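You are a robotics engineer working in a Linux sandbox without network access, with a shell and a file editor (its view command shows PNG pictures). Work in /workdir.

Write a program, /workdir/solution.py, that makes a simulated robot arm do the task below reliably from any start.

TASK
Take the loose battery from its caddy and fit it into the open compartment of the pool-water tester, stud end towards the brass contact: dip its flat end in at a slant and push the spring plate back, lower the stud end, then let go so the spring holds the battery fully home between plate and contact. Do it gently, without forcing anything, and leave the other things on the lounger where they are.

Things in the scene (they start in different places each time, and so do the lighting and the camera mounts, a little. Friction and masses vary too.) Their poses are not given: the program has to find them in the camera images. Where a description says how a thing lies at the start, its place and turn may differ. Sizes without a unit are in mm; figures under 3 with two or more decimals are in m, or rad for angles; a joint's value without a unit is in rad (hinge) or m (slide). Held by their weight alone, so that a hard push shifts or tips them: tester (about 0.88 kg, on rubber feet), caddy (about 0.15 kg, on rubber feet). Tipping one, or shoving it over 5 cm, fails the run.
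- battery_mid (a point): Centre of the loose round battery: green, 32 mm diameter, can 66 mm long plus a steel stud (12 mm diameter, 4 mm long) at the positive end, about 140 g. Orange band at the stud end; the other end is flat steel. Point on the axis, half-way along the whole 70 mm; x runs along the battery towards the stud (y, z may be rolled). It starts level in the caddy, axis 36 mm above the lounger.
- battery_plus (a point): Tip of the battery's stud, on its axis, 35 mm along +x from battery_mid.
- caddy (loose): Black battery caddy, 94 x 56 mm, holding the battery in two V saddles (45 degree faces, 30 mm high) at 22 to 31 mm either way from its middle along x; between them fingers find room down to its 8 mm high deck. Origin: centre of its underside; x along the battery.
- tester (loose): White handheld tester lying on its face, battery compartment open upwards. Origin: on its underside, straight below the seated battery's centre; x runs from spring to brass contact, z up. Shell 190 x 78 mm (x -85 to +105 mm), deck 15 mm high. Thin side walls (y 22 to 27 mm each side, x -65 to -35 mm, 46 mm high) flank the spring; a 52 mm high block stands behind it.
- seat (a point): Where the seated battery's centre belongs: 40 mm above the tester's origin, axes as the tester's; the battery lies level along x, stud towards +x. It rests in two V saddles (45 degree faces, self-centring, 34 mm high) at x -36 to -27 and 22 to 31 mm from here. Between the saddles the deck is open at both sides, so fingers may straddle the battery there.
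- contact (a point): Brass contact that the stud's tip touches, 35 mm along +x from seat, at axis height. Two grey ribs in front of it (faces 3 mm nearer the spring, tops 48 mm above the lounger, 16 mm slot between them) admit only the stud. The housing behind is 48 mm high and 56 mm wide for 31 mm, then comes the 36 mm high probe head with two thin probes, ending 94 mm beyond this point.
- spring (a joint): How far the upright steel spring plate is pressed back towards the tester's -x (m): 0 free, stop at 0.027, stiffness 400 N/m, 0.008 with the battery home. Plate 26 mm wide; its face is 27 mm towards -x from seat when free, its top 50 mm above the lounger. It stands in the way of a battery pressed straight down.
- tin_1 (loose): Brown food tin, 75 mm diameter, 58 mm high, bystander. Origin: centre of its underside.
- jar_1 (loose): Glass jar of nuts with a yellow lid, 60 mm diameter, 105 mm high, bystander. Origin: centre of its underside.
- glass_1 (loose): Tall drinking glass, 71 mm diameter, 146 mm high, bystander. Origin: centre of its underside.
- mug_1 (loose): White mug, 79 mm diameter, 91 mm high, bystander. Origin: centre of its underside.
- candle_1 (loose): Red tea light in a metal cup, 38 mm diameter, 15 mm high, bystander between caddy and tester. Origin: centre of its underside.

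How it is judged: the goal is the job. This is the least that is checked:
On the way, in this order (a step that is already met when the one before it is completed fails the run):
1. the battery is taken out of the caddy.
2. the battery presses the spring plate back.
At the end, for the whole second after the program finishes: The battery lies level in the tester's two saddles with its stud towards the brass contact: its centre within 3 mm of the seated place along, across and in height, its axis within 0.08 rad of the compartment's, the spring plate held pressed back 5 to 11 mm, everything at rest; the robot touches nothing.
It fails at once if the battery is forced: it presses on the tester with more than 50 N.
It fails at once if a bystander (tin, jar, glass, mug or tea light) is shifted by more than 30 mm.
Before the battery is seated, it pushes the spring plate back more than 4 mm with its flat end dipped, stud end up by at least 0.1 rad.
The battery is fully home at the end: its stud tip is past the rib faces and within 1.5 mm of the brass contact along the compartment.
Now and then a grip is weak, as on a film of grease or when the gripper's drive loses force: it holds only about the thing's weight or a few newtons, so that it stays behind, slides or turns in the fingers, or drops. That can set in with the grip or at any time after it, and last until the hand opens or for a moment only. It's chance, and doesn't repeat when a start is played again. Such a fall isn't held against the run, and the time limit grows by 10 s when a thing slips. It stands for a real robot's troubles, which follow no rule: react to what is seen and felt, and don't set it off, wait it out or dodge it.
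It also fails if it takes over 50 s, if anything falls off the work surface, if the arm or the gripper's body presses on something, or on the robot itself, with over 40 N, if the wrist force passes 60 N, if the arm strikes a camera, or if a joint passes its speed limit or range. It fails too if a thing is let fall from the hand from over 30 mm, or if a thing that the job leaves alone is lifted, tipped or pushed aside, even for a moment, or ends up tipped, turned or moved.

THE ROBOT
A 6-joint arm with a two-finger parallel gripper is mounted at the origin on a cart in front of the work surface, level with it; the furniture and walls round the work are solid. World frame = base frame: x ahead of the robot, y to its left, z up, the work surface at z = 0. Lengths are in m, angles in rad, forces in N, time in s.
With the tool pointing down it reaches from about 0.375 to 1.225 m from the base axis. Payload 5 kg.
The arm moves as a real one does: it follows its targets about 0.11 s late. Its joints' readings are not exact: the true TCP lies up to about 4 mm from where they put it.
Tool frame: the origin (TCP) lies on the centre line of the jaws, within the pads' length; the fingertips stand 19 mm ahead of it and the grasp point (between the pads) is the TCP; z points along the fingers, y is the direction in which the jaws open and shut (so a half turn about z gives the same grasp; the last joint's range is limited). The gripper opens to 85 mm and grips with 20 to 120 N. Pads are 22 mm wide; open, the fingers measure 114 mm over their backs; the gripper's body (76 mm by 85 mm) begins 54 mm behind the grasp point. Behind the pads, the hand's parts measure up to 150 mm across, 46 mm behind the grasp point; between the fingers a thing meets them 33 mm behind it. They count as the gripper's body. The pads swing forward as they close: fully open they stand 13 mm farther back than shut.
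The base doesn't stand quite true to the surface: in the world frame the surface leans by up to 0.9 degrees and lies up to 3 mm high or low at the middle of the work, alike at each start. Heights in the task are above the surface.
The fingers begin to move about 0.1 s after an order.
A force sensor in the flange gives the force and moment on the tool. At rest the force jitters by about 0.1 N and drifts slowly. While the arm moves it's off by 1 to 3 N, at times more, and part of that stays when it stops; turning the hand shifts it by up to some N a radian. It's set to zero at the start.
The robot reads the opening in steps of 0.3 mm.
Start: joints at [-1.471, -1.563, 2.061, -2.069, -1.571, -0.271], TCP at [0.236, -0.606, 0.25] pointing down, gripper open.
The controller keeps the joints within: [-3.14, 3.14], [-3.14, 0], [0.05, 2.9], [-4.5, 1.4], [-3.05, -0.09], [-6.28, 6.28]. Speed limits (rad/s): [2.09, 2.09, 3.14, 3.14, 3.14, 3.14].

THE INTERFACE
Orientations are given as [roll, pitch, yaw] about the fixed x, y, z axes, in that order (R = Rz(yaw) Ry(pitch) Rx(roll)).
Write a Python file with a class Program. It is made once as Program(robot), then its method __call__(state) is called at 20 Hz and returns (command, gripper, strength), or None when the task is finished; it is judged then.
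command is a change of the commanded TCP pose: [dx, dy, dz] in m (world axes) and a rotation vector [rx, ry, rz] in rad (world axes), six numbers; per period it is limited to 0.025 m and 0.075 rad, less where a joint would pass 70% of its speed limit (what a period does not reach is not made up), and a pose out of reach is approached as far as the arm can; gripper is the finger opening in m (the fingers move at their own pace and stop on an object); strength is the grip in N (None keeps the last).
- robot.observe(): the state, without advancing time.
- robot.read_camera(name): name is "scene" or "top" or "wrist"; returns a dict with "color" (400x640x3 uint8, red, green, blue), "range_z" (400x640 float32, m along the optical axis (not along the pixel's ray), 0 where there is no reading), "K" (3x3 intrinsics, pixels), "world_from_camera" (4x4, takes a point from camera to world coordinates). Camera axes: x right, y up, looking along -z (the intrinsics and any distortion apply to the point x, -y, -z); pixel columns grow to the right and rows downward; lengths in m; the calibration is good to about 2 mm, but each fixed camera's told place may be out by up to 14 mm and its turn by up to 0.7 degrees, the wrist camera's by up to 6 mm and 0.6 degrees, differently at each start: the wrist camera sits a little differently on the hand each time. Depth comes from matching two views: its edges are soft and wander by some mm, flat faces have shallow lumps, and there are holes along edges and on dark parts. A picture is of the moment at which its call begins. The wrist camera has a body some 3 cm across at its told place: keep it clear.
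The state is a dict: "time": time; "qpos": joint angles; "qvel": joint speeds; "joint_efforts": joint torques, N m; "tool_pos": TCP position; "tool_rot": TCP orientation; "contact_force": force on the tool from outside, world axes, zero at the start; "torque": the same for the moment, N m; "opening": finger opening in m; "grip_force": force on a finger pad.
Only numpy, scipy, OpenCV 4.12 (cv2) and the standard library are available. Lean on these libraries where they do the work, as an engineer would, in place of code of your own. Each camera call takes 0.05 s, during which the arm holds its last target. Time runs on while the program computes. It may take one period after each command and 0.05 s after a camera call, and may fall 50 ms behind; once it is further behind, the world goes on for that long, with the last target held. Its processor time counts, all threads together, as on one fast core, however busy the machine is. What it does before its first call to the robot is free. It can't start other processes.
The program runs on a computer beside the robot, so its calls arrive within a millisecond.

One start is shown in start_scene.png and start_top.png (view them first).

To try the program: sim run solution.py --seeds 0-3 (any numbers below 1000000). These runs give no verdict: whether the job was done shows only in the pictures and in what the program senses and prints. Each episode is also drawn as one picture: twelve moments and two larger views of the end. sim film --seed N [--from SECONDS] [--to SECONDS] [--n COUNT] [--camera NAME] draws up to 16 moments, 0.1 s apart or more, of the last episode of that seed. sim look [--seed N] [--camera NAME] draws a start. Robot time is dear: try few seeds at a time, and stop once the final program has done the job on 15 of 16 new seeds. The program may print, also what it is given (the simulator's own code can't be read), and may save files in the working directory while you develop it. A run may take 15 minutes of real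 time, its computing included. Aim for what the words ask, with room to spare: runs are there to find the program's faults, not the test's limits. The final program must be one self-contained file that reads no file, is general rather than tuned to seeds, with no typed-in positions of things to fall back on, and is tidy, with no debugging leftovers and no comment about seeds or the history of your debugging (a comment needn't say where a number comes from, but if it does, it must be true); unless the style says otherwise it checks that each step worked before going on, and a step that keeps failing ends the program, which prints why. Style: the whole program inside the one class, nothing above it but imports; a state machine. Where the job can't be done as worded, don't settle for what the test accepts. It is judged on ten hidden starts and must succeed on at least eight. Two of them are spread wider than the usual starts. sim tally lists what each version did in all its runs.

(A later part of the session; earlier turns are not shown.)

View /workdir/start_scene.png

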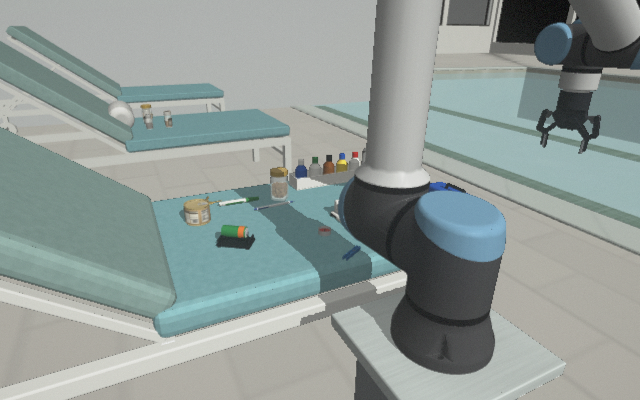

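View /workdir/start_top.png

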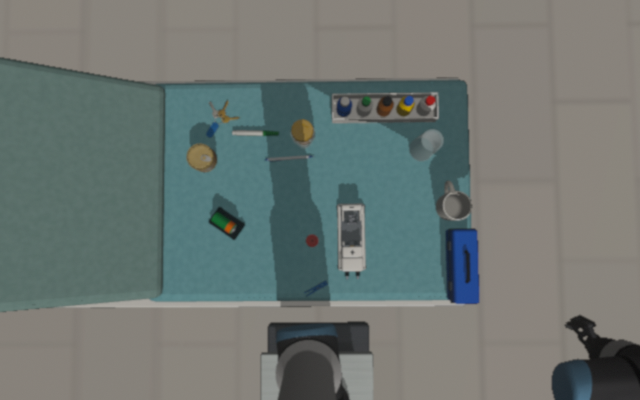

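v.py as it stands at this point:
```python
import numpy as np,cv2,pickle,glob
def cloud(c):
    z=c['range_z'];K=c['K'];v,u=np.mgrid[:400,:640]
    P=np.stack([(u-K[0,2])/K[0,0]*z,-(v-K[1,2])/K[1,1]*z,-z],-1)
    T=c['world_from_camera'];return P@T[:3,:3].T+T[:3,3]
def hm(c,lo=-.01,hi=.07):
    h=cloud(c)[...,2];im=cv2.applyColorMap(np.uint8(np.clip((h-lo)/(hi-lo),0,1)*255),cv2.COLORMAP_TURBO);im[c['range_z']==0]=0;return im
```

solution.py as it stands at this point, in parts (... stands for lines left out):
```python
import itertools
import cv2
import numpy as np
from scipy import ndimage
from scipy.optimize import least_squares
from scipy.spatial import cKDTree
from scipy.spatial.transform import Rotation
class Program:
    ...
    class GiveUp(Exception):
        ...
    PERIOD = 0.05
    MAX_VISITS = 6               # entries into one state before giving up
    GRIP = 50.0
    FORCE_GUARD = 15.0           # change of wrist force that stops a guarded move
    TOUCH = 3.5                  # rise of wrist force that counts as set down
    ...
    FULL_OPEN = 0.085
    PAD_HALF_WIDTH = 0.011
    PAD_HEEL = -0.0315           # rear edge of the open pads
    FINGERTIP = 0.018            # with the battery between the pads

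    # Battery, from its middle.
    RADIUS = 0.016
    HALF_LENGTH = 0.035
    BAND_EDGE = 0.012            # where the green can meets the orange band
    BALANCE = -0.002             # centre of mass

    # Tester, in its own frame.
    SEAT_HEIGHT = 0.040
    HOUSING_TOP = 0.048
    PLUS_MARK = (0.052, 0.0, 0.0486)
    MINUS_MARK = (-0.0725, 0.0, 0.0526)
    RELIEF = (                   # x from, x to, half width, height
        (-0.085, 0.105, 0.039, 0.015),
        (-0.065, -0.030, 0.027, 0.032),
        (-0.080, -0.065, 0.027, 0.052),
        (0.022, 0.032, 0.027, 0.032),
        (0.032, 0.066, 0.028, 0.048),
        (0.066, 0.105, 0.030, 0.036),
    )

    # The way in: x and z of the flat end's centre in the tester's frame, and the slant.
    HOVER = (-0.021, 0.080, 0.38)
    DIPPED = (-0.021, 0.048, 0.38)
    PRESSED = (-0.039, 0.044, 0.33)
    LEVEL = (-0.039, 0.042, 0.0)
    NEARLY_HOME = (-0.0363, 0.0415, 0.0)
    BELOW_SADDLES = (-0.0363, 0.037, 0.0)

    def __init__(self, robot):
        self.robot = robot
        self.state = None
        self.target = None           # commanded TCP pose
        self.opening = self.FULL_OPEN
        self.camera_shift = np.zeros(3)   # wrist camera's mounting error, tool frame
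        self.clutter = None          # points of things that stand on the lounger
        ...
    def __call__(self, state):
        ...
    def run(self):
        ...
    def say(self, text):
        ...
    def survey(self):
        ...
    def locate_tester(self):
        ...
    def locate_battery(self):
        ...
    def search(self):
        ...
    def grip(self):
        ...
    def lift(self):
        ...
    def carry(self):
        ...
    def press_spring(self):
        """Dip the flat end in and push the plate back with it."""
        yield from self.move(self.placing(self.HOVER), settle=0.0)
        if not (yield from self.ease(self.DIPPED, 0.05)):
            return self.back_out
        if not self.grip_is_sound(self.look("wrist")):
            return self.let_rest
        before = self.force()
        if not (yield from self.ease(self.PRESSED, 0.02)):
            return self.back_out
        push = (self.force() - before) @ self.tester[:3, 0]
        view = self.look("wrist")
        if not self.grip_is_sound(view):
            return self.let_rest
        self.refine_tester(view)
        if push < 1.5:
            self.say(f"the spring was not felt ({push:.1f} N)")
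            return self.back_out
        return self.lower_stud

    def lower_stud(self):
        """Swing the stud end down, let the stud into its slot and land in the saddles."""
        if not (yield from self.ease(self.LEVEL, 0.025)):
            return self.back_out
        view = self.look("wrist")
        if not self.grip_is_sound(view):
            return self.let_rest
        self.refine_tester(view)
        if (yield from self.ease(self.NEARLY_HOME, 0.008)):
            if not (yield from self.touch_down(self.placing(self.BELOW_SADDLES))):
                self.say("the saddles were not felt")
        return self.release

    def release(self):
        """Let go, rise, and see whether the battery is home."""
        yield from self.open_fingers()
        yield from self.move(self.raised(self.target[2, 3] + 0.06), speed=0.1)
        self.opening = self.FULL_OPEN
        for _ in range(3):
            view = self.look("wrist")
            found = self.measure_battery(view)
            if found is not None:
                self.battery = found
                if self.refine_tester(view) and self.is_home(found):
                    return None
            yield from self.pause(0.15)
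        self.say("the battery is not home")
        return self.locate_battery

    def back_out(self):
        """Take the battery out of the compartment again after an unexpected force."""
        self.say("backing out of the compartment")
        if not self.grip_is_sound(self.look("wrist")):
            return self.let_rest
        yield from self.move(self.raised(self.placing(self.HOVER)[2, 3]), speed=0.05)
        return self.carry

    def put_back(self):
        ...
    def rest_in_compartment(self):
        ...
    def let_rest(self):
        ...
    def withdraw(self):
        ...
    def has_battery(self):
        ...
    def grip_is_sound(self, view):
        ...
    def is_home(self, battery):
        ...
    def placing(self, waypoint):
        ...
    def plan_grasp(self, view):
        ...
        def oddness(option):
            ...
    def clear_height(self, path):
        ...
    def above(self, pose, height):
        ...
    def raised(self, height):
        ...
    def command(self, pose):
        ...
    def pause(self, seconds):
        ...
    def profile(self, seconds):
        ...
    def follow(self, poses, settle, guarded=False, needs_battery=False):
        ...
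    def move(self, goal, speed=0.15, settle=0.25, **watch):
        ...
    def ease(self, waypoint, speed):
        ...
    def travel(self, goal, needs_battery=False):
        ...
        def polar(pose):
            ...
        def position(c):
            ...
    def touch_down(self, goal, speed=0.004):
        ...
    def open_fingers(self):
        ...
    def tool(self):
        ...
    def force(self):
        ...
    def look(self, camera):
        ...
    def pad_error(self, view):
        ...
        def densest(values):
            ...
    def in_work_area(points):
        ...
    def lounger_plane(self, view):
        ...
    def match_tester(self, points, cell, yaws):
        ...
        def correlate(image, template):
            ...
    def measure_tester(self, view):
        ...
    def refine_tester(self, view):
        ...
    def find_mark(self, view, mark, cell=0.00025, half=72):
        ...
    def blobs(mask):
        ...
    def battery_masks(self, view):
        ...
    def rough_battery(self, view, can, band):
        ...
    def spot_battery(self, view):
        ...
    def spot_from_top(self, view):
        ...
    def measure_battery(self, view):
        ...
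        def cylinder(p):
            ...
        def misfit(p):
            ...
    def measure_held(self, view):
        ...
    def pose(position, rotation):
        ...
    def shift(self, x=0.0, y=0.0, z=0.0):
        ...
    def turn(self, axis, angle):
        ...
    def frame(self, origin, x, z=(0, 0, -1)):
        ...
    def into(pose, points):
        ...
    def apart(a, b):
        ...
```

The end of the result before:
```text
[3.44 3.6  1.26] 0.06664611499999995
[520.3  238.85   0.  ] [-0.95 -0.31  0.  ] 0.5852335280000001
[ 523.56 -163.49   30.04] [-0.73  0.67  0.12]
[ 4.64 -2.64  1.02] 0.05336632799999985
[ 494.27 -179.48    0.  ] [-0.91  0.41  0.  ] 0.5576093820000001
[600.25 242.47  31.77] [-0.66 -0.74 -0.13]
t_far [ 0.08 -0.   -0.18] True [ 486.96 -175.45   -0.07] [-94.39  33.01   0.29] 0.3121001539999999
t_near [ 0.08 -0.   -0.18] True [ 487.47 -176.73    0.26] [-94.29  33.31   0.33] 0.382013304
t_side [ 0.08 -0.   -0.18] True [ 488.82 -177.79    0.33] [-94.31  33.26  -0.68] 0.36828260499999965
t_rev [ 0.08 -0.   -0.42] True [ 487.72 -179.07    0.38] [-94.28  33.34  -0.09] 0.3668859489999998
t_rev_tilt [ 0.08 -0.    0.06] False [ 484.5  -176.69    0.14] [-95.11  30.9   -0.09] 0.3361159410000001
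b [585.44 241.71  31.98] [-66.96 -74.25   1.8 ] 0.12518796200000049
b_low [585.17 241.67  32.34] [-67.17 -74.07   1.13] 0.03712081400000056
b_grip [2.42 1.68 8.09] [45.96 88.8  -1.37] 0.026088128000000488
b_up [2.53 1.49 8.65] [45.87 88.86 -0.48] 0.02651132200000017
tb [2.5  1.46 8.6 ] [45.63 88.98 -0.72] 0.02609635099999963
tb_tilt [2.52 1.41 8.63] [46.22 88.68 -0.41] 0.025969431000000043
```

```bash
cd /workdir; touch verbose; sim run dbg.py --seeds 0-1
```

```text
seed 0: ran (23.66 s, 0.11 s of it while the program computed)
  peaks (forces smoothed over 0.04 s; joint_speed as a share of its limit): {'wrist_N': 6.82, 'joint_speed': 0.58}
  printed:
      8.4 s  the battery slipped 4.9 mm and 0.02 rad
     22.3 s  battery off its seat by [-0.6  0.3  0.1] mm, 0.015 rad
     22.3 s  done: the battery is home
    survey@0.0 locate_tester@0.1 locate_battery@3.1 grip@5.2 lift@7.1 put_back@8.4 withdraw@9.6 locate_battery@10.4 grip@11.3 lift@13.2 carry@14.5 press_spring@16.3 lower_stud@18.8 release@21.2
    cam [ 4.88 -2.76  1.26] id 1799215411099
    locate_tester refine True [0.03 0.02 0.75]
    grasp bat [585.48 241.54  31.7 ] ax [-0.67 -0.74  0.02] | [-2. -0.  0.] [ 0.  0. -0.] 0.056
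    grip held [ 2.07 -0.16 -0.24] [ 0.23 -0.29] open 30.7 F [-8.25  5.16  3.99]
    lift held [ 2.08 -0.13 -0.21] [ 0.26 -0.16] open 30.7 F [-10.24   3.66  -1.76]
    lift held [ 2.1  -0.23  4.71] [-0.78  1.81] open 30.5 F [-9.92  4.66 -1.36]
    grasp bat [585.49 241.48  31.71] ax [-0.68 -0.74  0.02] | [-2. -0.  0.] [-0.  0.  0.] 0.056
    grip held [ 1.99 -0.15 -0.39] [-1.01 -0.24] open 30.7 F [-9.01  5.3   3.91]
    lift held [ 2.06 -0.15 -0.36] [-0.6  -0.24] open 30.7 F [-10.42   4.6   -1.61]
    lift held [ 1.93 -0.19 -0.38] [-0.02  0.1 ] open 30.7 F [-10.5    4.57  -1.74]
    carry held [ 1.99 -0.13 -0.35] [-0.83 -0.27] open 30.7 F [-9.72 16.14 -4.39]
    carry refine True [1.01 0.07 0.83]
    press_spring held [ 1.88 -0.17 -0.38] [-0.64 -0.07] open 30.7 F [-9.55 15.7  -2.92]
    press_spring held [ 2.01 -0.25 -0.34] [-0.79  0.28] open 30.7 F [-4.52 16.05 -0.92]
    press_spring refine True [-1.1  -0.04  0.08]
    lower_stud held [ 2.02 -0.18 -0.39] [-0.49 -0.32] open 30.7 F [-6.02 15.86 -0.44]
    lower_stud refine True [-0.31 -0.12 -0.53]
    release refine True [ 0.2   0.13 -0.36]
seed 1: ran (18.57 s, 0.07 s of it while the program computed)
  peaks (forces smoothed over 0.04 s; joint_speed as a share of its limit): {'wrist_N': 7.78, 'joint_speed': 0.45}
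  printed:
     17.2 s  battery off its seat by [-0.4  0.3  0.2] mm, 0.009 rad
     17.2 s  done: the battery is home
    survey@0.0 locate_tester@0.1 locate_battery@4.6 grip@6.5 lift@8.3 carry@9.6 press_spring@11.3 lower_stud@13.8 release@16.1
    cam [3.2  3.6  1.26] id 1799215410841
    locate_tester refine True [ 0.02 -0.02  0.11]
    grasp bat [ 531.38 -174.19   36.98] ax [-0.76  0.65  0.  ] | [-2. -0.  0.] [-0.  0.  0.] 0.056
    grip held [ 1.84 -0.07  0.56] [ 0.94 -0.22] open 30.7 F [  8.56 -13.17   5.32]
    lift held [1.86 0.   0.58] [ 0.63 -0.58] open 30.7 F [  7.51 -11.76  -1.41]
    lift held [ 1.87 -0.04  0.55] [ 0.65 -0.48] open 30.7 F [  7.26 -11.65  -1.31]
    carry held [ 1.8  -0.02  0.62] [ 0.97 -0.43] open 30.7 F [ 6.4  -4.    0.86]
    carry refine True [1.14 0.96 0.59]
    press_spring held [1.87 0.01 0.66] [ 0.26 -0.43] open 30.7 F [ 6.9  -4.73  1.94]
    press_spring held [ 1.83 -0.04  0.64] [0.58 0.28] open 30.7 F [11.76 -5.3   3.46]
    press_spring refine True [-1.48 -0.72 -0.27]
    lower_stud held [ 1.85 -0.11  0.55] [ 1.24 -0.19] open 30.7 F [12.44 -4.74 -0.51]
    lower_stud refine True [-2.75  0.   -0.79]
    release refine True [ 0.3  -0.3   0.38]
seed 0 drawn, picture: /workdir/pics/film_6_0.png
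seed 1 drawn, picture: /workdir/pics/film_6_1.png
2 run
```

View /workdir/pics/film_6_0.png

```bash
cd /workdir; cat > tr.py <<'E'
from v import *
import sys
from scipy.spatial.transform import Rotation as Ro
np.set_printoptions(suppress=True,precision=2,linewidth=200)
L,V,N,cs=pickle.load(open('d/r_%s.pkl'%sys.argv[1],'rb'));T=V[-1][4]
for n,s,tg in L[::int(sys.argv[4]) if len(sys.argv)>4 else 1]:
    if float(sys.argv[2])<s['time']<float(sys.argv[3]): print('%-12s %.2f'%(n,s['time']),(s['tool_pos']-T[:3,3])@T[:3,:3]*1e3,'p %.2f'%s['tool_rot'][1],s['contact_force']@T[:3,:3],'%.1f %.1f'%(s['opening']*1e3,s['grip_force']))
r=[cv2.putText(np.ascontiguousarray(v[3]['color'][...,::-1]),'%s %.1f'%(v[0],v[2]['time']),(5,20),0,.7,(255,255,255),2) for v in V if float(sys.argv[2])<v[2]['time']<float(sys.argv[3])][:12]
while len(r)%3: r.append(r[0]*0)
cv2.imwrite('m.png',np.vstack([np.hstack(r[i:i+3]) for i in range(0,len(r),3)]))
E
python3 tr.py 1799215411099 7 9.7 2;python3 tr.py 1799215410841 11 18
```

View /workdir/m.png

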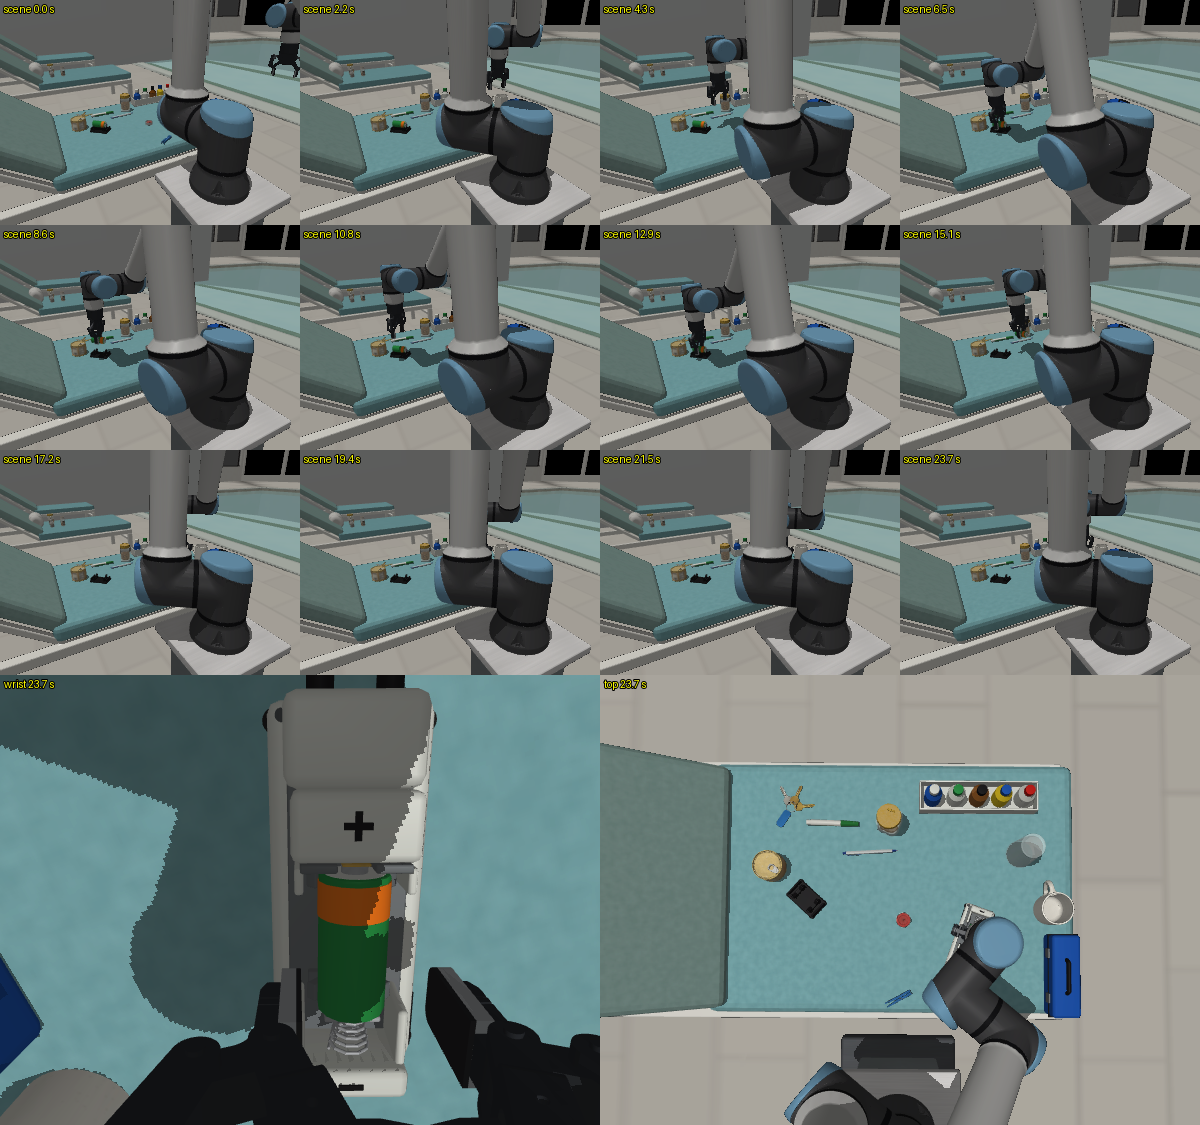

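```text
grip         7.06 [  46.65 -430.63   36.53] p -0.02 [-8.54  5.26  4.33] 30.7 49.0
lift         7.21 [  46.67 -430.64   36.6 ] p -0.02 [-9.19  4.65  1.96] 30.7 49.1
lift         7.31 [  46.96 -430.45   38.88] p -0.02 [-10.43   4.17  -2.39] 30.7 49.4
lift         7.41 [  46.89 -430.41   45.54] p -0.02 [-9.48  4.   -0.84] 30.7 49.4
lift         7.51 [  46.64 -430.51   50.24] p -0.02 [-9.92  3.71 -1.27] 30.7 49.4
lift         7.61 [  46.72 -430.45   51.25] p -0.02 [-10.34   3.85  -1.72] 30.7 49.4
lift         7.76 [  46.82 -430.39   51.39] p -0.02 [-10.28   3.61  -2.06] 31.3 26.1
lift         7.86 [  46.98 -430.25   53.8 ] p -0.02 [-10.61   4.07  -3.04] 30.5 47.0
lift         7.96 [  47.01 -430.13   62.29] p -0.02 [-9.69  4.18 -2.48] 30.5 51.4
lift         8.06 [  46.84 -430.09   74.67] p -0.02 [-10.15   3.71  -2.22] 30.5 51.4
lift         8.16 [  46.63 -430.08   85.94] p -0.02 [-9.58  4.72 -0.6 ] 30.5 51.4
lift         8.26 [  46.55 -430.07   91.42] p -0.02 [-10.81   4.32  -0.81] 30.5 51.4
lift         8.36 [  46.7  -429.97   92.44] p -0.02 [-10.12   4.9   -1.34] 30.5 51.4
put_back     8.51 [  46.79 -429.9    92.51] p -0.02 [-9.97  4.17 -1.54] 30.5 51.4
put_back     8.61 [  46.73 -429.95   91.63] p -0.02 [-10.15   4.93  -1.23] 30.5 51.4
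put_back     8.71 [  46.69 -430.02   88.21] p -0.02 [-10.45   5.01   0.07] 30.5 51.4
put_back     8.81 [  46.69 -430.09   82.22] p -0.02 [-10.4    4.13  -0.98] 30.5 51.4
put_back     8.91 [  46.72 -430.16   74.5 ] p -0.02 [-10.25   5.07  -0.43] 30.5 51.4
put_back     9.01 [  46.75 -430.24   66.03] p -0.02 [-10.2    4.36  -0.11] 30.5 51.4
put_back     9.11 [  46.8  -430.32   57.75] p -0.02 [-9.55  4.86 -1.06] 30.5 51.4
put_back     9.21 [  46.86 -430.38   50.63] p -0.02 [-9.74  5.49 -1.86] 30.5 51.4
put_back     9.31 [  46.91 -430.4    45.66] p -0.02 [-10.4    4.89  -1.53] 30.5 51.4
put_back     9.41 [  46.93 -430.41   43.52] p -0.02 [-9.96  4.13 -0.87] 30.5 51.4
put_back     9.51 [  46.87 -430.46   43.13] p -0.02 [-10.22   4.07  -1.27] 30.5 51.4
withdraw     9.61 [  46.83 -430.48   43.1 ] p -0.02 [-10.42   4.31  -1.01] 30.5 51.4
carry        11.03 [12.15  8.03 93.96] p -0.37 [ 7.77 -6.47  1.19] 30.7 49.4
carry        11.07 [12.46  3.49 93.99] p -0.38 [ 7.51 -6.55  1.94] 30.7 49.4
carry        11.12 [12.63  1.14 94.01] p -0.38 [ 6.36 -5.56  0.46] 30.7 49.4
carry        11.18 [12.71  0.16 94.01] p -0.38 [ 6.76 -4.71  0.99] 30.7 49.4
carry        11.22 [12.74 -0.23 94.02] p -0.38 [ 6.81 -4.46  0.86] 30.7 49.4
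carry        11.28 [12.72 -0.35 94.04] p -0.38 [ 6.82 -4.62  0.79] 30.7 49.4
press_spring 11.32 [12.75 -0.4  94.04] p -0.38 [ 6.4  -4.    0.86] 30.7 49.4
press_spring 11.43 [12.76 -0.41 94.04] p -0.38 [ 6.25 -4.4   0.75] 30.7 49.4
press_spring 11.47 [12.81 -0.32 94.03] p -0.38 [ 6.76 -4.04  0.75] 30.7 49.4
press_spring 11.53 [12.96 -0.18 94.  ] p -0.38 [ 6.66 -4.33  0.64] 30.7 49.4
press_spring 11.57 [13.21  0.   93.94] p -0.38 [ 6.49 -4.25  0.8 ] 30.7 49.4
press_spring 11.62 [13.5   0.21 93.87] p -0.38 [ 6.72 -4.33  0.56] 30.7 49.4
press_spring 11.68 [13.73  0.39 93.79] p -0.38 [ 6.57 -4.02  0.93] 30.7 49.4
press_spring 11.72 [13.83  0.49 93.54] p -0.38 [ 6.82 -4.25  1.37] 30.7 49.4
press_spring 11.78 [13.83  0.55 92.79] p -0.38 [ 6.3  -4.84  1.26] 30.7 49.4
press_spring 11.82 [13.81  0.58 91.35] p -0.38 [ 6.43 -4.71  1.71] 30.7 49.4
press_spring 11.88 [13.8   0.59 89.2 ] p -0.38 [ 7.03 -4.93  2.15] 30.7 49.4
press_spring 11.93 [13.82  0.59 86.46] p -0.38 [ 6.29 -4.71  2.23] 30.7 49.4
press_spring 11.97 [13.83  0.59 83.28] p -0.38 [ 6.84 -3.57  1.91] 30.7 49.4
press_spring 12.03 [13.86  0.58 79.82] p -0.38 [ 5.79 -3.99  1.4 ] 30.7 49.4
press_spring 12.07 [13.9   0.58 76.25] p -0.38 [ 5.84 -5.12  0.31] 30.7 49.4
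press_spring 12.12 [13.93  0.58 72.76] p -0.38 [ 5.79 -4.66  0.52] 30.7 49.4
press_spring 12.18 [13.96  0.57 69.51] p -0.38 [ 7.02 -5.3   1.09] 30.7 49.4
press_spring 12.22 [14.    0.57 66.7 ] p -0.38 [ 6.71 -5.45  2.01] 30.7 49.4
press_spring 12.28 [14.04  0.56 64.48] p -0.38 [ 6.44 -5.11  0.6 ] 30.7 49.4
press_spring 12.32 [14.08  0.56 63.  ] p -0.38 [ 6.18 -4.53  0.81] 30.7 49.4
press_spring 12.38 [14.08  0.56 62.24] p -0.38 [ 6.81 -4.57  0.87] 30.7 49.4
press_spring 12.43 [14.04  0.57 61.93] p -0.38 [ 6.82 -4.78  1.73] 30.7 49.5
press_spring 12.47 [14.01  0.57 61.81] p -0.38 [ 6.9  -4.86  1.97] 30.7 49.5
press_spring 12.53 [13.97  0.57 61.78] p -0.38 [ 6.9  -4.73  1.94] 30.7 49.6
press_spring 12.62 [13.95  0.58 61.78] p -0.38 [ 6.74 -5.02  1.98] 30.7 49.6
press_spring 12.68 [13.88  0.57 61.75] p -0.38 [ 6.59 -5.02  2.31] 30.7 49.6
press_spring 12.72 [13.67  0.55 61.69] p -0.38 [ 7.22 -4.82  1.96] 30.7 49.5
press_spring 12.78 [13.27  0.55 61.56] p -0.38 [ 7.18 -4.98  1.92] 30.7 49.5
press_spring 12.82 [12.67  0.55 61.37] p -0.38 [ 7.12 -5.29  1.78] 30.7 49.5
press_spring 12.88 [11.87  0.55 61.11] p -0.38 [ 6.69 -5.06  1.24] 30.7 49.5
press_spring 12.93 [10.9   0.57 60.82] p -0.37 [ 6.48 -4.6   1.68] 30.7 49.4
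press_spring 12.97 [ 9.81  0.58 60.47] p -0.37 [ 6.61 -4.61  1.41] 30.7 49.4
press_spring 13.03 [ 8.59  0.59 60.09] p -0.37 [ 7.65 -5.19  1.57] 30.7 49.4
press_spring 13.07 [ 7.31  0.59 59.68] p -0.36 [ 7.21 -5.74  1.41] 30.7 49.4
press_spring 13.12 [ 6.    0.59 59.25] p -0.36 [ 7.38 -5.5   2.06] 30.7 49.4
press_spring 13.18 [ 4.69  0.59 58.81] p -0.36 [ 8.47 -5.5   2.09] 30.7 49.4
press_spring 13.22 [ 3.4   0.59 58.37] p -0.35 [ 8.7  -4.73  2.21] 30.7 49.5
press_spring 13.28 [ 2.16  0.58 57.94] p -0.35 [ 9.26 -5.27  2.4 ] 30.7 49.5
press_spring 13.32 [ 0.98  0.58 57.54] p -0.34 [ 9.48 -5.35  2.39] 30.7 49.5
press_spring 13.38 [-0.09  0.58 57.17] p -0.34 [10.27 -5.5   3.13] 30.7 49.5
press_spring 13.43 [-1.04  0.58 56.85] p -0.34 [10.79 -4.67  2.74] 30.7 49.5
press_spring 13.47 [-1.81  0.57 56.58] p -0.34 [11.79 -5.    3.61] 30.7 49.5
press_spring 13.53 [-2.42  0.57 56.38] p -0.33 [11.37 -5.11  3.01] 30.7 49.5
press_spring 13.57 [-2.79  0.57 56.24] p -0.33 [11.91 -5.08  3.64] 30.7 49.5
press_spring 13.62 [-3.    0.57 56.18] p -0.33 [11.3  -4.96  3.8 ] 30.7 49.6
press_spring 13.68 [-3.07  0.56 56.14] p -0.33 [12.02 -4.9   3.74] 30.7 49.6
press_spring 13.72 [-3.12  0.56 56.14] p -0.33 [11.87 -5.2   3.52] 30.7 49.6
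lower_stud   13.78 [-3.14  0.57 56.13] p -0.33 [11.76 -5.3   3.46] 30.7 49.6
lower_stud   13.88 [-3.15  0.57 56.12] p -0.33 [11.65 -4.73  3.84] 30.7 49.6
lower_stud   13.93 [-3.19  0.62 56.09] p -0.33 [11.69 -5.35  3.33] 30.7 49.6
lower_stud   13.97 [-3.25  0.63 55.93] p -0.33 [11.31 -4.47  3.92] 30.7 49.6
lower_stud   14.03 [-3.19  0.58 55.58] p -0.32 [11.78 -4.14  3.14] 30.7 49.6
lower_stud   14.07 [-3.25  0.57 55.14] p -0.31 [11.61 -4.81  3.79] 30.7 49.6
lower_stud   14.12 [-3.26  0.53 54.55] p -0.29 [11.63 -4.68  3.41] 30.7 49.6
lower_stud   14.18 [-3.23  0.48 53.8 ] p -0.28 [11.47 -4.57  4.34] 30.7 49.6
lower_stud   14.22 [-3.17  0.43 52.95] p -0.26 [12.55 -4.6   4.11] 30.7 49.6
lower_stud   14.28 [-3.12  0.37 52.02] p -0.23 [12.76 -4.6   3.37] 30.7 49.6
lower_stud   14.32 [-3.05  0.31 51.03] p -0.21 [12.97 -5.01  3.04] 30.7 49.5
lower_stud   14.38 [-2.98  0.24 50.  ] p -0.19 [13.32 -4.74  2.89] 30.7 49.5
lower_stud   14.43 [-2.92  0.17 48.98] p -0.16 [12.59 -4.37  1.66] 30.7 49.5
lower_stud   14.47 [-2.84  0.11 47.95] p -0.14 [13.2  -5.94  1.26] 30.7 49.5
lower_stud   14.53 [-2.78  0.04 46.98] p -0.11 [13.   -5.64  1.13] 30.7 49.5
lower_stud   14.57 [-2.73 -0.03 46.08] p -0.09 [12.41 -5.78  0.78] 30.7 49.5
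lower_stud   14.62 [-2.68 -0.08 45.25] p -0.07 [12.02 -5.05  0.63] 30.7 49.5
lower_stud   14.68 [-2.61 -0.12 44.53] p -0.05 [11.91 -4.57  0.02] 30.7 49.5
lower_stud   14.72 [-2.52 -0.18 43.92] p -0.04 [12.73 -4.59  0.24] 30.7 49.5
lower_stud   14.78 [-2.45 -0.2  43.45] p -0.02 [12.16 -4.43 -0.6 ] 30.7 49.5
lower_stud   14.82 [-2.49 -0.21 43.22] p -0.02 [12.54 -4.18  0.21] 30.7 49.5
lower_stud   14.88 [-2.42 -0.24 43.04] p -0.01 [12.33 -4.76 -0.11] 30.7 49.5
lower_stud   14.93 [-2.44 -0.24 43.  ] p -0.01 [12.56 -4.78 -0.07] 30.7 49.5
lower_stud   14.97 [-2.49 -0.24 42.99] p -0.01 [12.32 -4.99 -0.12] 30.7 49.5
lower_stud   15.03 [-2.52 -0.23 42.99] p -0.01 [12.44 -4.74 -0.51] 30.7 49.5
lower_stud   15.12 [-2.55 -0.23 42.99] p -0.01 [12.57 -5.   -0.27] 30.7 49.5
lower_stud   15.18 [-2.58 -0.23 42.94] p -0.01 [12.46 -4.93  0.08] 30.7 49.5
lower_stud   15.22 [-2.63 -0.23 42.79] p -0.01 [12.37 -4.91 -0.23] 30.7 49.5
lower_stud   15.28 [-2.64 -0.24 42.51] p -0.01 [12.7  -5.44 -0.53] 30.7 49.5
lower_stud   15.32 [-2.63 -0.27 42.18] p -0.01 [12.31 -4.69 -0.61] 30.7 49.5
lower_stud   15.38 [-2.61 -0.29 41.89] p -0.01 [12.42 -4.28 -0.44] 30.7 49.5
lower_stud   15.43 [-2.6  -0.29 41.74] p -0.01 [12.24 -4.41 -0.05] 30.7 49.5
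lower_stud   15.47 [-2.61 -0.3  41.68] p -0.01 [12.52 -4.57 -0.32] 30.7 49.5
lower_stud   15.53 [-2.62 -0.3  41.65] p -0.01 [12.48 -4.79 -0.27] 30.7 49.5
lower_stud   15.57 [-2.64 -0.29 41.65] p -0.01 [12.41 -4.64 -0.1 ] 30.7 49.5
lower_stud   15.62 [-2.65 -0.29 41.65] p -0.01 [12.25 -4.55 -0.45] 30.7 49.5
lower_stud   15.68 [-2.65 -0.3  41.58] p -0.01 [12.64 -4.79 -0.02] 30.7 49.5
lower_stud   15.72 [-2.65 -0.3  41.44] p -0.01 [12.48 -4.62 -0.27] 30.7 49.5
lower_stud   15.78 [-2.65 -0.31 41.26] p -0.01 [12.26 -5.02 -0.64] 30.7 49.5
lower_stud   15.82 [-2.64 -0.31 41.07] p -0.01 [12.47 -5.35 -0.51] 30.7 49.5
lower_stud   15.88 [-2.65 -0.31 40.88] p -0.01 [12.64 -4.88 -0.36] 30.7 49.5
lower_stud   15.93 [-2.64 -0.31 40.69] p -0.01 [12.65 -5.45 -0.39] 30.7 49.5
lower_stud   15.97 [-2.66 -0.32 40.51] p -0.01 [12.97 -5.57  1.82] 30.7 49.7
lower_stud   16.02 [-2.72 -0.31 40.38] p -0.00 [14.29 -5.9   5.  ] 30.7 50.0
release      16.07 [-2.8  -0.29 40.3 ] p -0.00 [15.04 -5.76  6.72] 30.7 50.3
release      16.12 [-2.78 -0.3  40.37] p -0.00 [13.58 -5.6   2.44] 30.7 49.9
release      16.18 [-2.74 -0.29 40.44] p -0.00 [12.44 -4.98  0.26] 30.7 49.7
release      16.23 [-2.85 -0.28 40.56] p -0.00 [ 9.72 -5.29  0.6 ] 36.4 0.0
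release      16.27 [-3.03 -0.24 40.7 ] p -0.00 [ 9.17 -5.02  0.5 ] 43.8 0.0
release      16.32 [-3.09 -0.23 40.75] p -0.00 [ 9.06 -4.96  0.45] 46.0 0.0
release      16.38 [-3.09 -0.22 40.76] p -0.00 [ 9.32 -4.92  0.75] 46.0 0.0
release      16.43 [-3.09 -0.22 40.8 ] p -0.00 [ 9.19 -4.67 -0.24] 46.0 0.0
release      16.48 [-3.   -0.22 41.28] p -0.00 [ 9.51 -5.13 -1.01] 46.0 0.0
release      16.52 [-2.91 -0.22 42.88] p -0.00 [ 9.49 -5.04 -1.84] 46.0 0.0
release      16.57 [-2.84 -0.2  45.99] p -0.00 [ 8.72 -5.32 -1.58] 46.0 0.0
release      16.62 [-2.82 -0.16 50.58] p -0.01 [ 8.98 -4.85 -0.93] 46.0 0.0
release      16.68 [-2.83 -0.12 56.4 ] p -0.00 [ 9.34 -4.74 -0.83] 46.0 0.0
release      16.73 [-2.87 -0.06 63.06] p -0.00 [ 8.76 -5.98 -1.03] 46.0 0.0
release      16.77 [-2.92  0.   70.19] p -0.00 [ 8.72 -4.55 -0.67] 46.0 0.0
release      16.82 [-2.94  0.07 77.34] p -0.00 [ 8.89 -5.64 -1.28] 46.0 0.0
release      16.88 [-2.98  0.12 84.13] p -0.00 [ 9.3  -5.2  -0.47] 46.0 0.0
release      16.93 [-3.01  0.17 90.14] p -0.00 [ 8.25 -4.64  0.78] 46.0 0.0
release      16.98 [-3.03  0.2  94.92] p -0.00 [ 9.49 -4.67  1.04] 46.0 0.0
release      17.02 [-3.05  0.24 98.13] p -0.00 [ 9.1  -4.94  0.86] 46.0 0.0
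release      17.07 [-3.04  0.25 99.8 ] p -0.00 [ 9.06 -4.58 -0.37] 46.0 0.0
release      17.12 [ -2.95   0.24 100.47] p -0.00 [ 8.95 -5.35 -0.06] 46.0 0.0
release      17.18 [ -2.86   0.23 100.69] p -0.00 [ 8.79 -5.23 -0.65] 46.0 0.0
release      17.23 [ -2.83   0.23 100.77] p -0.00 [ 9.13 -5.28 -0.69] 46.0 0.0
```

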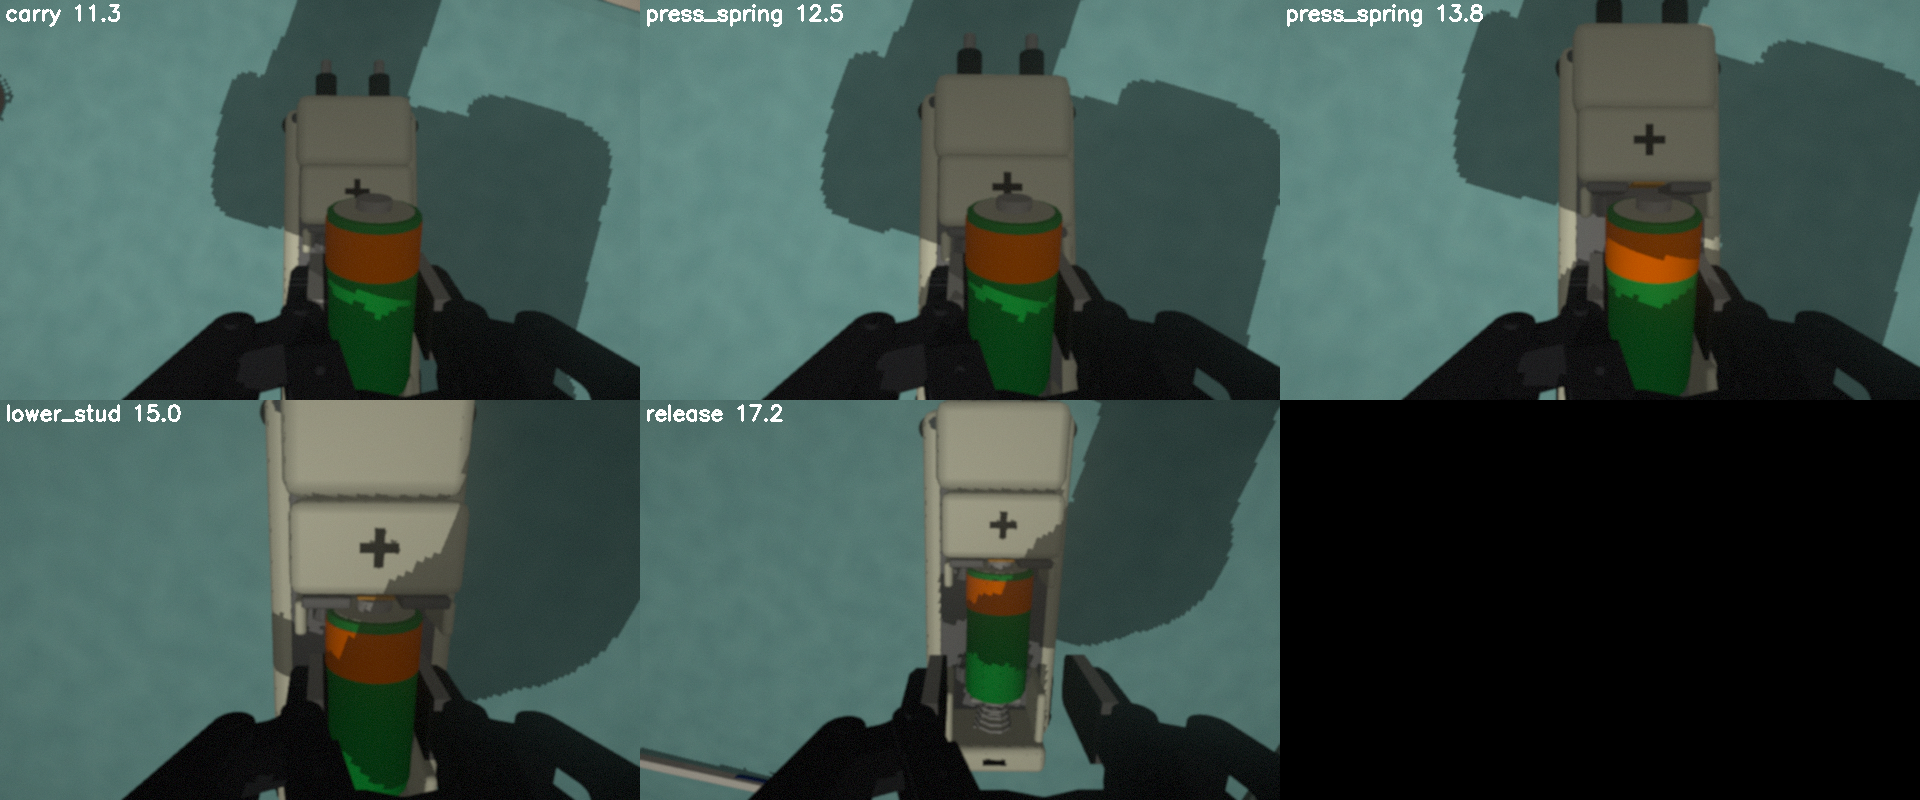

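```bash
cd /workdir; python3 - <<'E'
s=open('solution.py').read()
def R(a,b):
    global s
    assert s.count(a)==1,a
    s=s.replace(a,b)
R("BAND_EDGE = 0.012 ","BAND_EDGE = 0.0116")
R("""and the slant.
    HOVER = (-0.021, 0.080, 0.38)
    DIPPED = (-0.021, 0.048, 0.38)
    PRESSED = (-0.039, 0.044, 0.33)
    LEVEL = (-0.039, 0.042, 0.0)
    NEARLY_HOME = (-0.0363, 0.0415, 0.0)
    BELOW_SADDLES = (-0.0363, 0.037, 0.0)
""","""and the slant.
    # The plate is pressed only as far as the ribs require, lest the tester slide.
    HOVER = (-0.035, 0.083, 0.38)
    DIPPED = (-0.021, 0.048, 0.38)
    PRESSED = (-0.0375, 0.047, 0.30)
    LEVEL = (-0.0373, 0.042, 0.0)
    NEARLY_HOME = (-0.036, 0.0415, 0.0)
    BELOW_SADDLES = (-0.036, 0.037, 0.0)
""")
R("""        if not (yield from self.ease(self.PRESSED, 0.02)):
            return self.back_out
        push = (self.force() - before) @ self.tester[:3, 0]
        view = self.look("wrist")
        if not self.grip_is_sound(view):
            return self.let_rest
        self.refine_tester(view)
""","""        for _ in range(3):
            if not (yield from self.ease(self.PRESSED, 0.018)):
                return self.back_out
            view = self.look("wrist")
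            if not self.grip_is_sound(view):
                return self.let_rest
            self.refine_tester(view)
            if self.apart(self.tool(), self.placing(self.PRESSED))[0] < 0.001:
                break
        push = (self.force() - before) @ self.tester[:3, 0]
""")
R("self.ease(self.LEVEL, 0.025)","self.ease(self.LEVEL, 0.02)")
R("""        yield from self.move(self.raised(self.placing(self.HOVER)[2, 3]), speed=0.05)
""","""        yield from self.move(self.raised(self.placing(self.HOVER)[2, 3] + 0.005), speed=0.05)
""")
open('solution.py','w').write(s)
E
cat solution.py dbg_tail.py > dbg.py; sim run dbg.py --seeds 1-4
```

```text
seed 1: ran (18.94 s, 0.14 s of it while the program computed)
  peaks (forces smoothed over 0.04 s; joint_speed as a share of its limit): {'wrist_N': 10.64, 'joint_speed': 0.45}
  printed:
     17.6 s  battery off its seat by [0.1 0.2 0.3] mm, 0.010 rad
     17.6 s  done: the battery is home
    survey@0.0 locate_tester@0.1 locate_battery@4.6 grip@6.6 lift@8.4 carry@9.6 press_spring@11.4 lower_stud@13.9 release@16.4
    cam [3.2  3.6  1.26] id 1799215531618
    locate_tester refine True [ 0.   -0.04  0.17]
    grasp bat [ 531.17 -173.9    36.95] ax [-0.76  0.65  0.01] | [-2. -0. -0.] [-0.  0.  0.] 0.056
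    grip held [ 1.91 -0.01  0.54] [0.5  0.01] open 30.7 F [  9.11 -12.37   5.41]
    lift held [ 1.96 -0.    0.54] [ 0.7  -0.22] open 30.7 F [  7.83 -11.64  -1.31]
    lift held [ 1.99 -0.09  0.55] [ 1.18 -0.17] open 30.7 F [  7.18 -11.57  -1.52]
    carry held [ 1.83 -0.04  0.57] [ 0.73 -0.02] open 30.7 F [ 6.27 -4.18  0.71]
    carry refine True [-0.09  0.19  0.54]
    press_spring held [ 1.85 -0.05  0.57] [ 0.61 -0.19] open 30.7 F [ 6.61 -5.    1.88]
    press_spring held [ 1.98 -0.01  0.58] [0.51 0.24] open 30.7 F [11.64 -4.99  2.56]
    press_spring refine True [-0.23  0.08 -0.35]
    lower_stud held [1.88 0.05 0.56] [ 0.42 -0.38] open 30.7 F [12.94 -4.77 -0.15]
    lower_stud refine True [-0.17  0.09 -0.65]
    release refine True [ 0.33 -0.12  0.29]
seed 2: ran (19.07 s, 0.17 s of it while the program computed)
  peaks (forces smoothed over 0.04 s; joint_speed as a share of its limit): {'wrist_N': 10.62, 'joint_speed': 0.6}
  printed:
     17.7 s  battery off its seat by [0.1 0.1 0.2] mm, 0.013 rad
     17.7 s  done: the battery is home
    survey@0.0 locate_tester@0.1 locate_battery@3.8 grip@6.2 lift@8.0 carry@9.3 press_spring@11.5 lower_stud@14.1 release@16.6
    cam [ 5.84 -1.2  -0.18] id 1799215531136
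    locate_tester refine True [0.01 0.04 0.3 ]
    grasp bat [520.78 227.64  32.25] ax [0.34 0.94 0.01] | [-2.  0.  0.] [-0.  0. -0.] 0.056
    grip held [1.74 0.02 0.43] [1.37 0.08] open 30.7 F [ 6.44 -0.76  5.3 ]
    lift held [1.9  0.06 0.48] [0.88 0.15] open 30.7 F [ 3.54 -2.21 -1.95]
    lift held [1.73 0.13 0.49] [1.   0.18] open 30.7 F [ 4.2  -1.91 -2.09]
    carry held [1.84 0.06 0.43] [0.58 0.03] open 30.7 F [ 3.68  1.18 -0.86]
    carry refine True [0.1  0.72 0.85]
    press_spring held [1.9  0.07 0.44] [0.93 0.36] open 30.7 F [3.98 1.51 0.46]
    press_spring held [1.93 0.03 0.45] [0.95 0.49] open 30.7 F [8.15 1.51 1.68]
    press_spring refine True [-0.37  0.21 -0.32]
    lower_stud held [1.93 0.08 0.47] [ 0.84 -0.02] open 30.7 F [ 7.99  1.21 -0.37]
    lower_stud refine True [-0.33  0.28 -0.66]
    release refine True [ 0.38 -0.61  0.01]
seed 3: ran (23.66 s, 0.06 s of it while the program computed)
  peaks (forces smoothed over 0.04 s; joint_speed as a share of its limit): {'wrist_N': 9.14, 'joint_speed': 0.52}
  printed:
      8.8 s  the battery slipped 14.6 mm and 0.00 rad
     22.3 s  battery off its seat by [0.2 0.4 0.2] mm, 0.013 rad
     22.3 s  done: the battery is home
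    survey@0.0 locate_tester@0.1 locate_battery@4.1 grip@6.4 lift@8.2 put_back@8.8 withdraw@9.3 locate_battery@10.1 grip@11.0 lift@12.9 carry@14.1 press_spring@16.3 lower_stud@18.8 release@21.2
    cam [ 0.8  -0.72  2.7 ] id 1799215531595
    locate_tester refine True [0.   0.04 0.24]
    grasp bat [ 471.05 -111.89   36.4 ] ax [-0.02  1.    0.  ] | [-2.  0.  0.] [-0.  0.  0.] 0.056
    grip held [ 2.01 -0.16  0.71] [ 0.15 -0.4 ] open 30.7 F [6.5  1.06 6.86]
    lift held [ 2.18 -0.12 15.29] [-0.08 -0.3 ] open 31.8 F [ 3.56  2.11 -1.2 ]
    grasp bat [ 470.48 -111.64   36.33] ax [-0.03  1.    0.  ] | [-2.  0.  0.] [-0.  0.  0.] 0.056
    grip held [ 1.76 -0.1   0.56] [ 0.32 -0.47] open 30.7 F [6.94 0.67 7.97]
    lift held [ 1.71 -0.08  0.59] [ 0.3  -0.47] open 30.5 F [ 3.47  2.76 -2.89]
    lift held [ 1.72 -0.08  0.61] [ 0.15 -0.38] open 30.5 F [ 3.52  2.06 -2.82]
    carry held [ 1.79 -0.06  0.64] [ 0.18 -0.59] open 30.5 F [ 0.76  4.16 -2.18]
    carry refine True [-0.01  0.19  0.57]
    press_spring held [ 1.67 -0.01  0.63] [-0.06 -0.38] open 30.5 F [ 0.51  3.51 -1.96]
    press_spring held [ 1.78 -0.06  0.64] [-0.06 -0.05] open 30.5 F [ 5.25  3.   -0.04]
    press_spring refine True [-0.03 -0.06 -0.32]
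    lower_stud held [ 1.72 -0.08  0.63] [ 0.1  -0.63] open 30.5 F [-1.04  3.11 -0.16]
    lower_stud refine True [-2.67 -0.08 -0.86]
    release refine True [ 0.09 -0.07  0.36]
seed 4: ran (17.61 s, 0.06 s of it while the program computed)
  peaks (forces smoothed over 0.04 s; joint_speed as a share of its limit): {'wrist_N': 9.95, 'joint_speed': 0.6}
  printed:
     16.3 s  battery off its seat by [0.1 0.3 0.1] mm, 0.013 rad
     16.3 s  done: the battery is home
    survey@0.0 locate_tester@0.1 locate_battery@3.8 grip@5.5 lift@7.3 carry@8.6 press_spring@10.1 lower_stud@12.7 release@15.1
    cam [ 0.08 -0.84 -4.98] id 1799215531564
    locate_tester refine True [0.   0.07 0.47]
    grasp bat [492.87  86.6   33.59] ax [-0.24  0.97  0.  ] | [-2.  0.  0.] [ 0.  0. -0.] 0.056
    grip held [ 1.96 -0.33  0.09] [-0.32 -0.41] open 30.7 F [-4.33 -7.1   7.82]
    lift held [ 1.96 -0.32  0.13] [ 0.07 -0.56] open 30.7 F [-7.5  -8.14 -2.4 ]
    lift held [ 1.93 -0.28  0.13] [ 0.1  -0.56] open 30.7 F [-7.12 -7.9  -2.34]
    carry held [ 2.01 -0.26  0.11] [ 0.2  -0.64] open 30.7 F [-3.41 -9.97 -1.79]
    carry refine True [0.05 0.27 0.85]
    press_spring held [ 2.01 -0.25  0.14] [-0.41 -0.72] open 30.7 F [-3.28 -9.52 -0.73]
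    press_spring held [ 2.01 -0.29  0.11] [-0.27 -0.07] open 30.7 F [ 1.65 -9.91  0.95]
    press_spring refine True [-0.2   0.02 -0.16]
    lower_stud held [ 2.   -0.17  0.14] [-0.53 -0.94] open 30.7 F [ 1.33 -9.78 -0.49]
    lower_stud refine True [-0.15  0.03 -0.52]
    release refine True [ 0.24 -0.12 -0.15]
seed 1 drawn, picture: /workdir/pics/film_10_1.png
seed 2 drawn, picture: /workdir/pics/film_10_2.png
seed 3 drawn, picture: /workdir/pics/film_10_3.png
seed 4 drawn, picture: /workdir/pics/film_10_4.png
4 run
```

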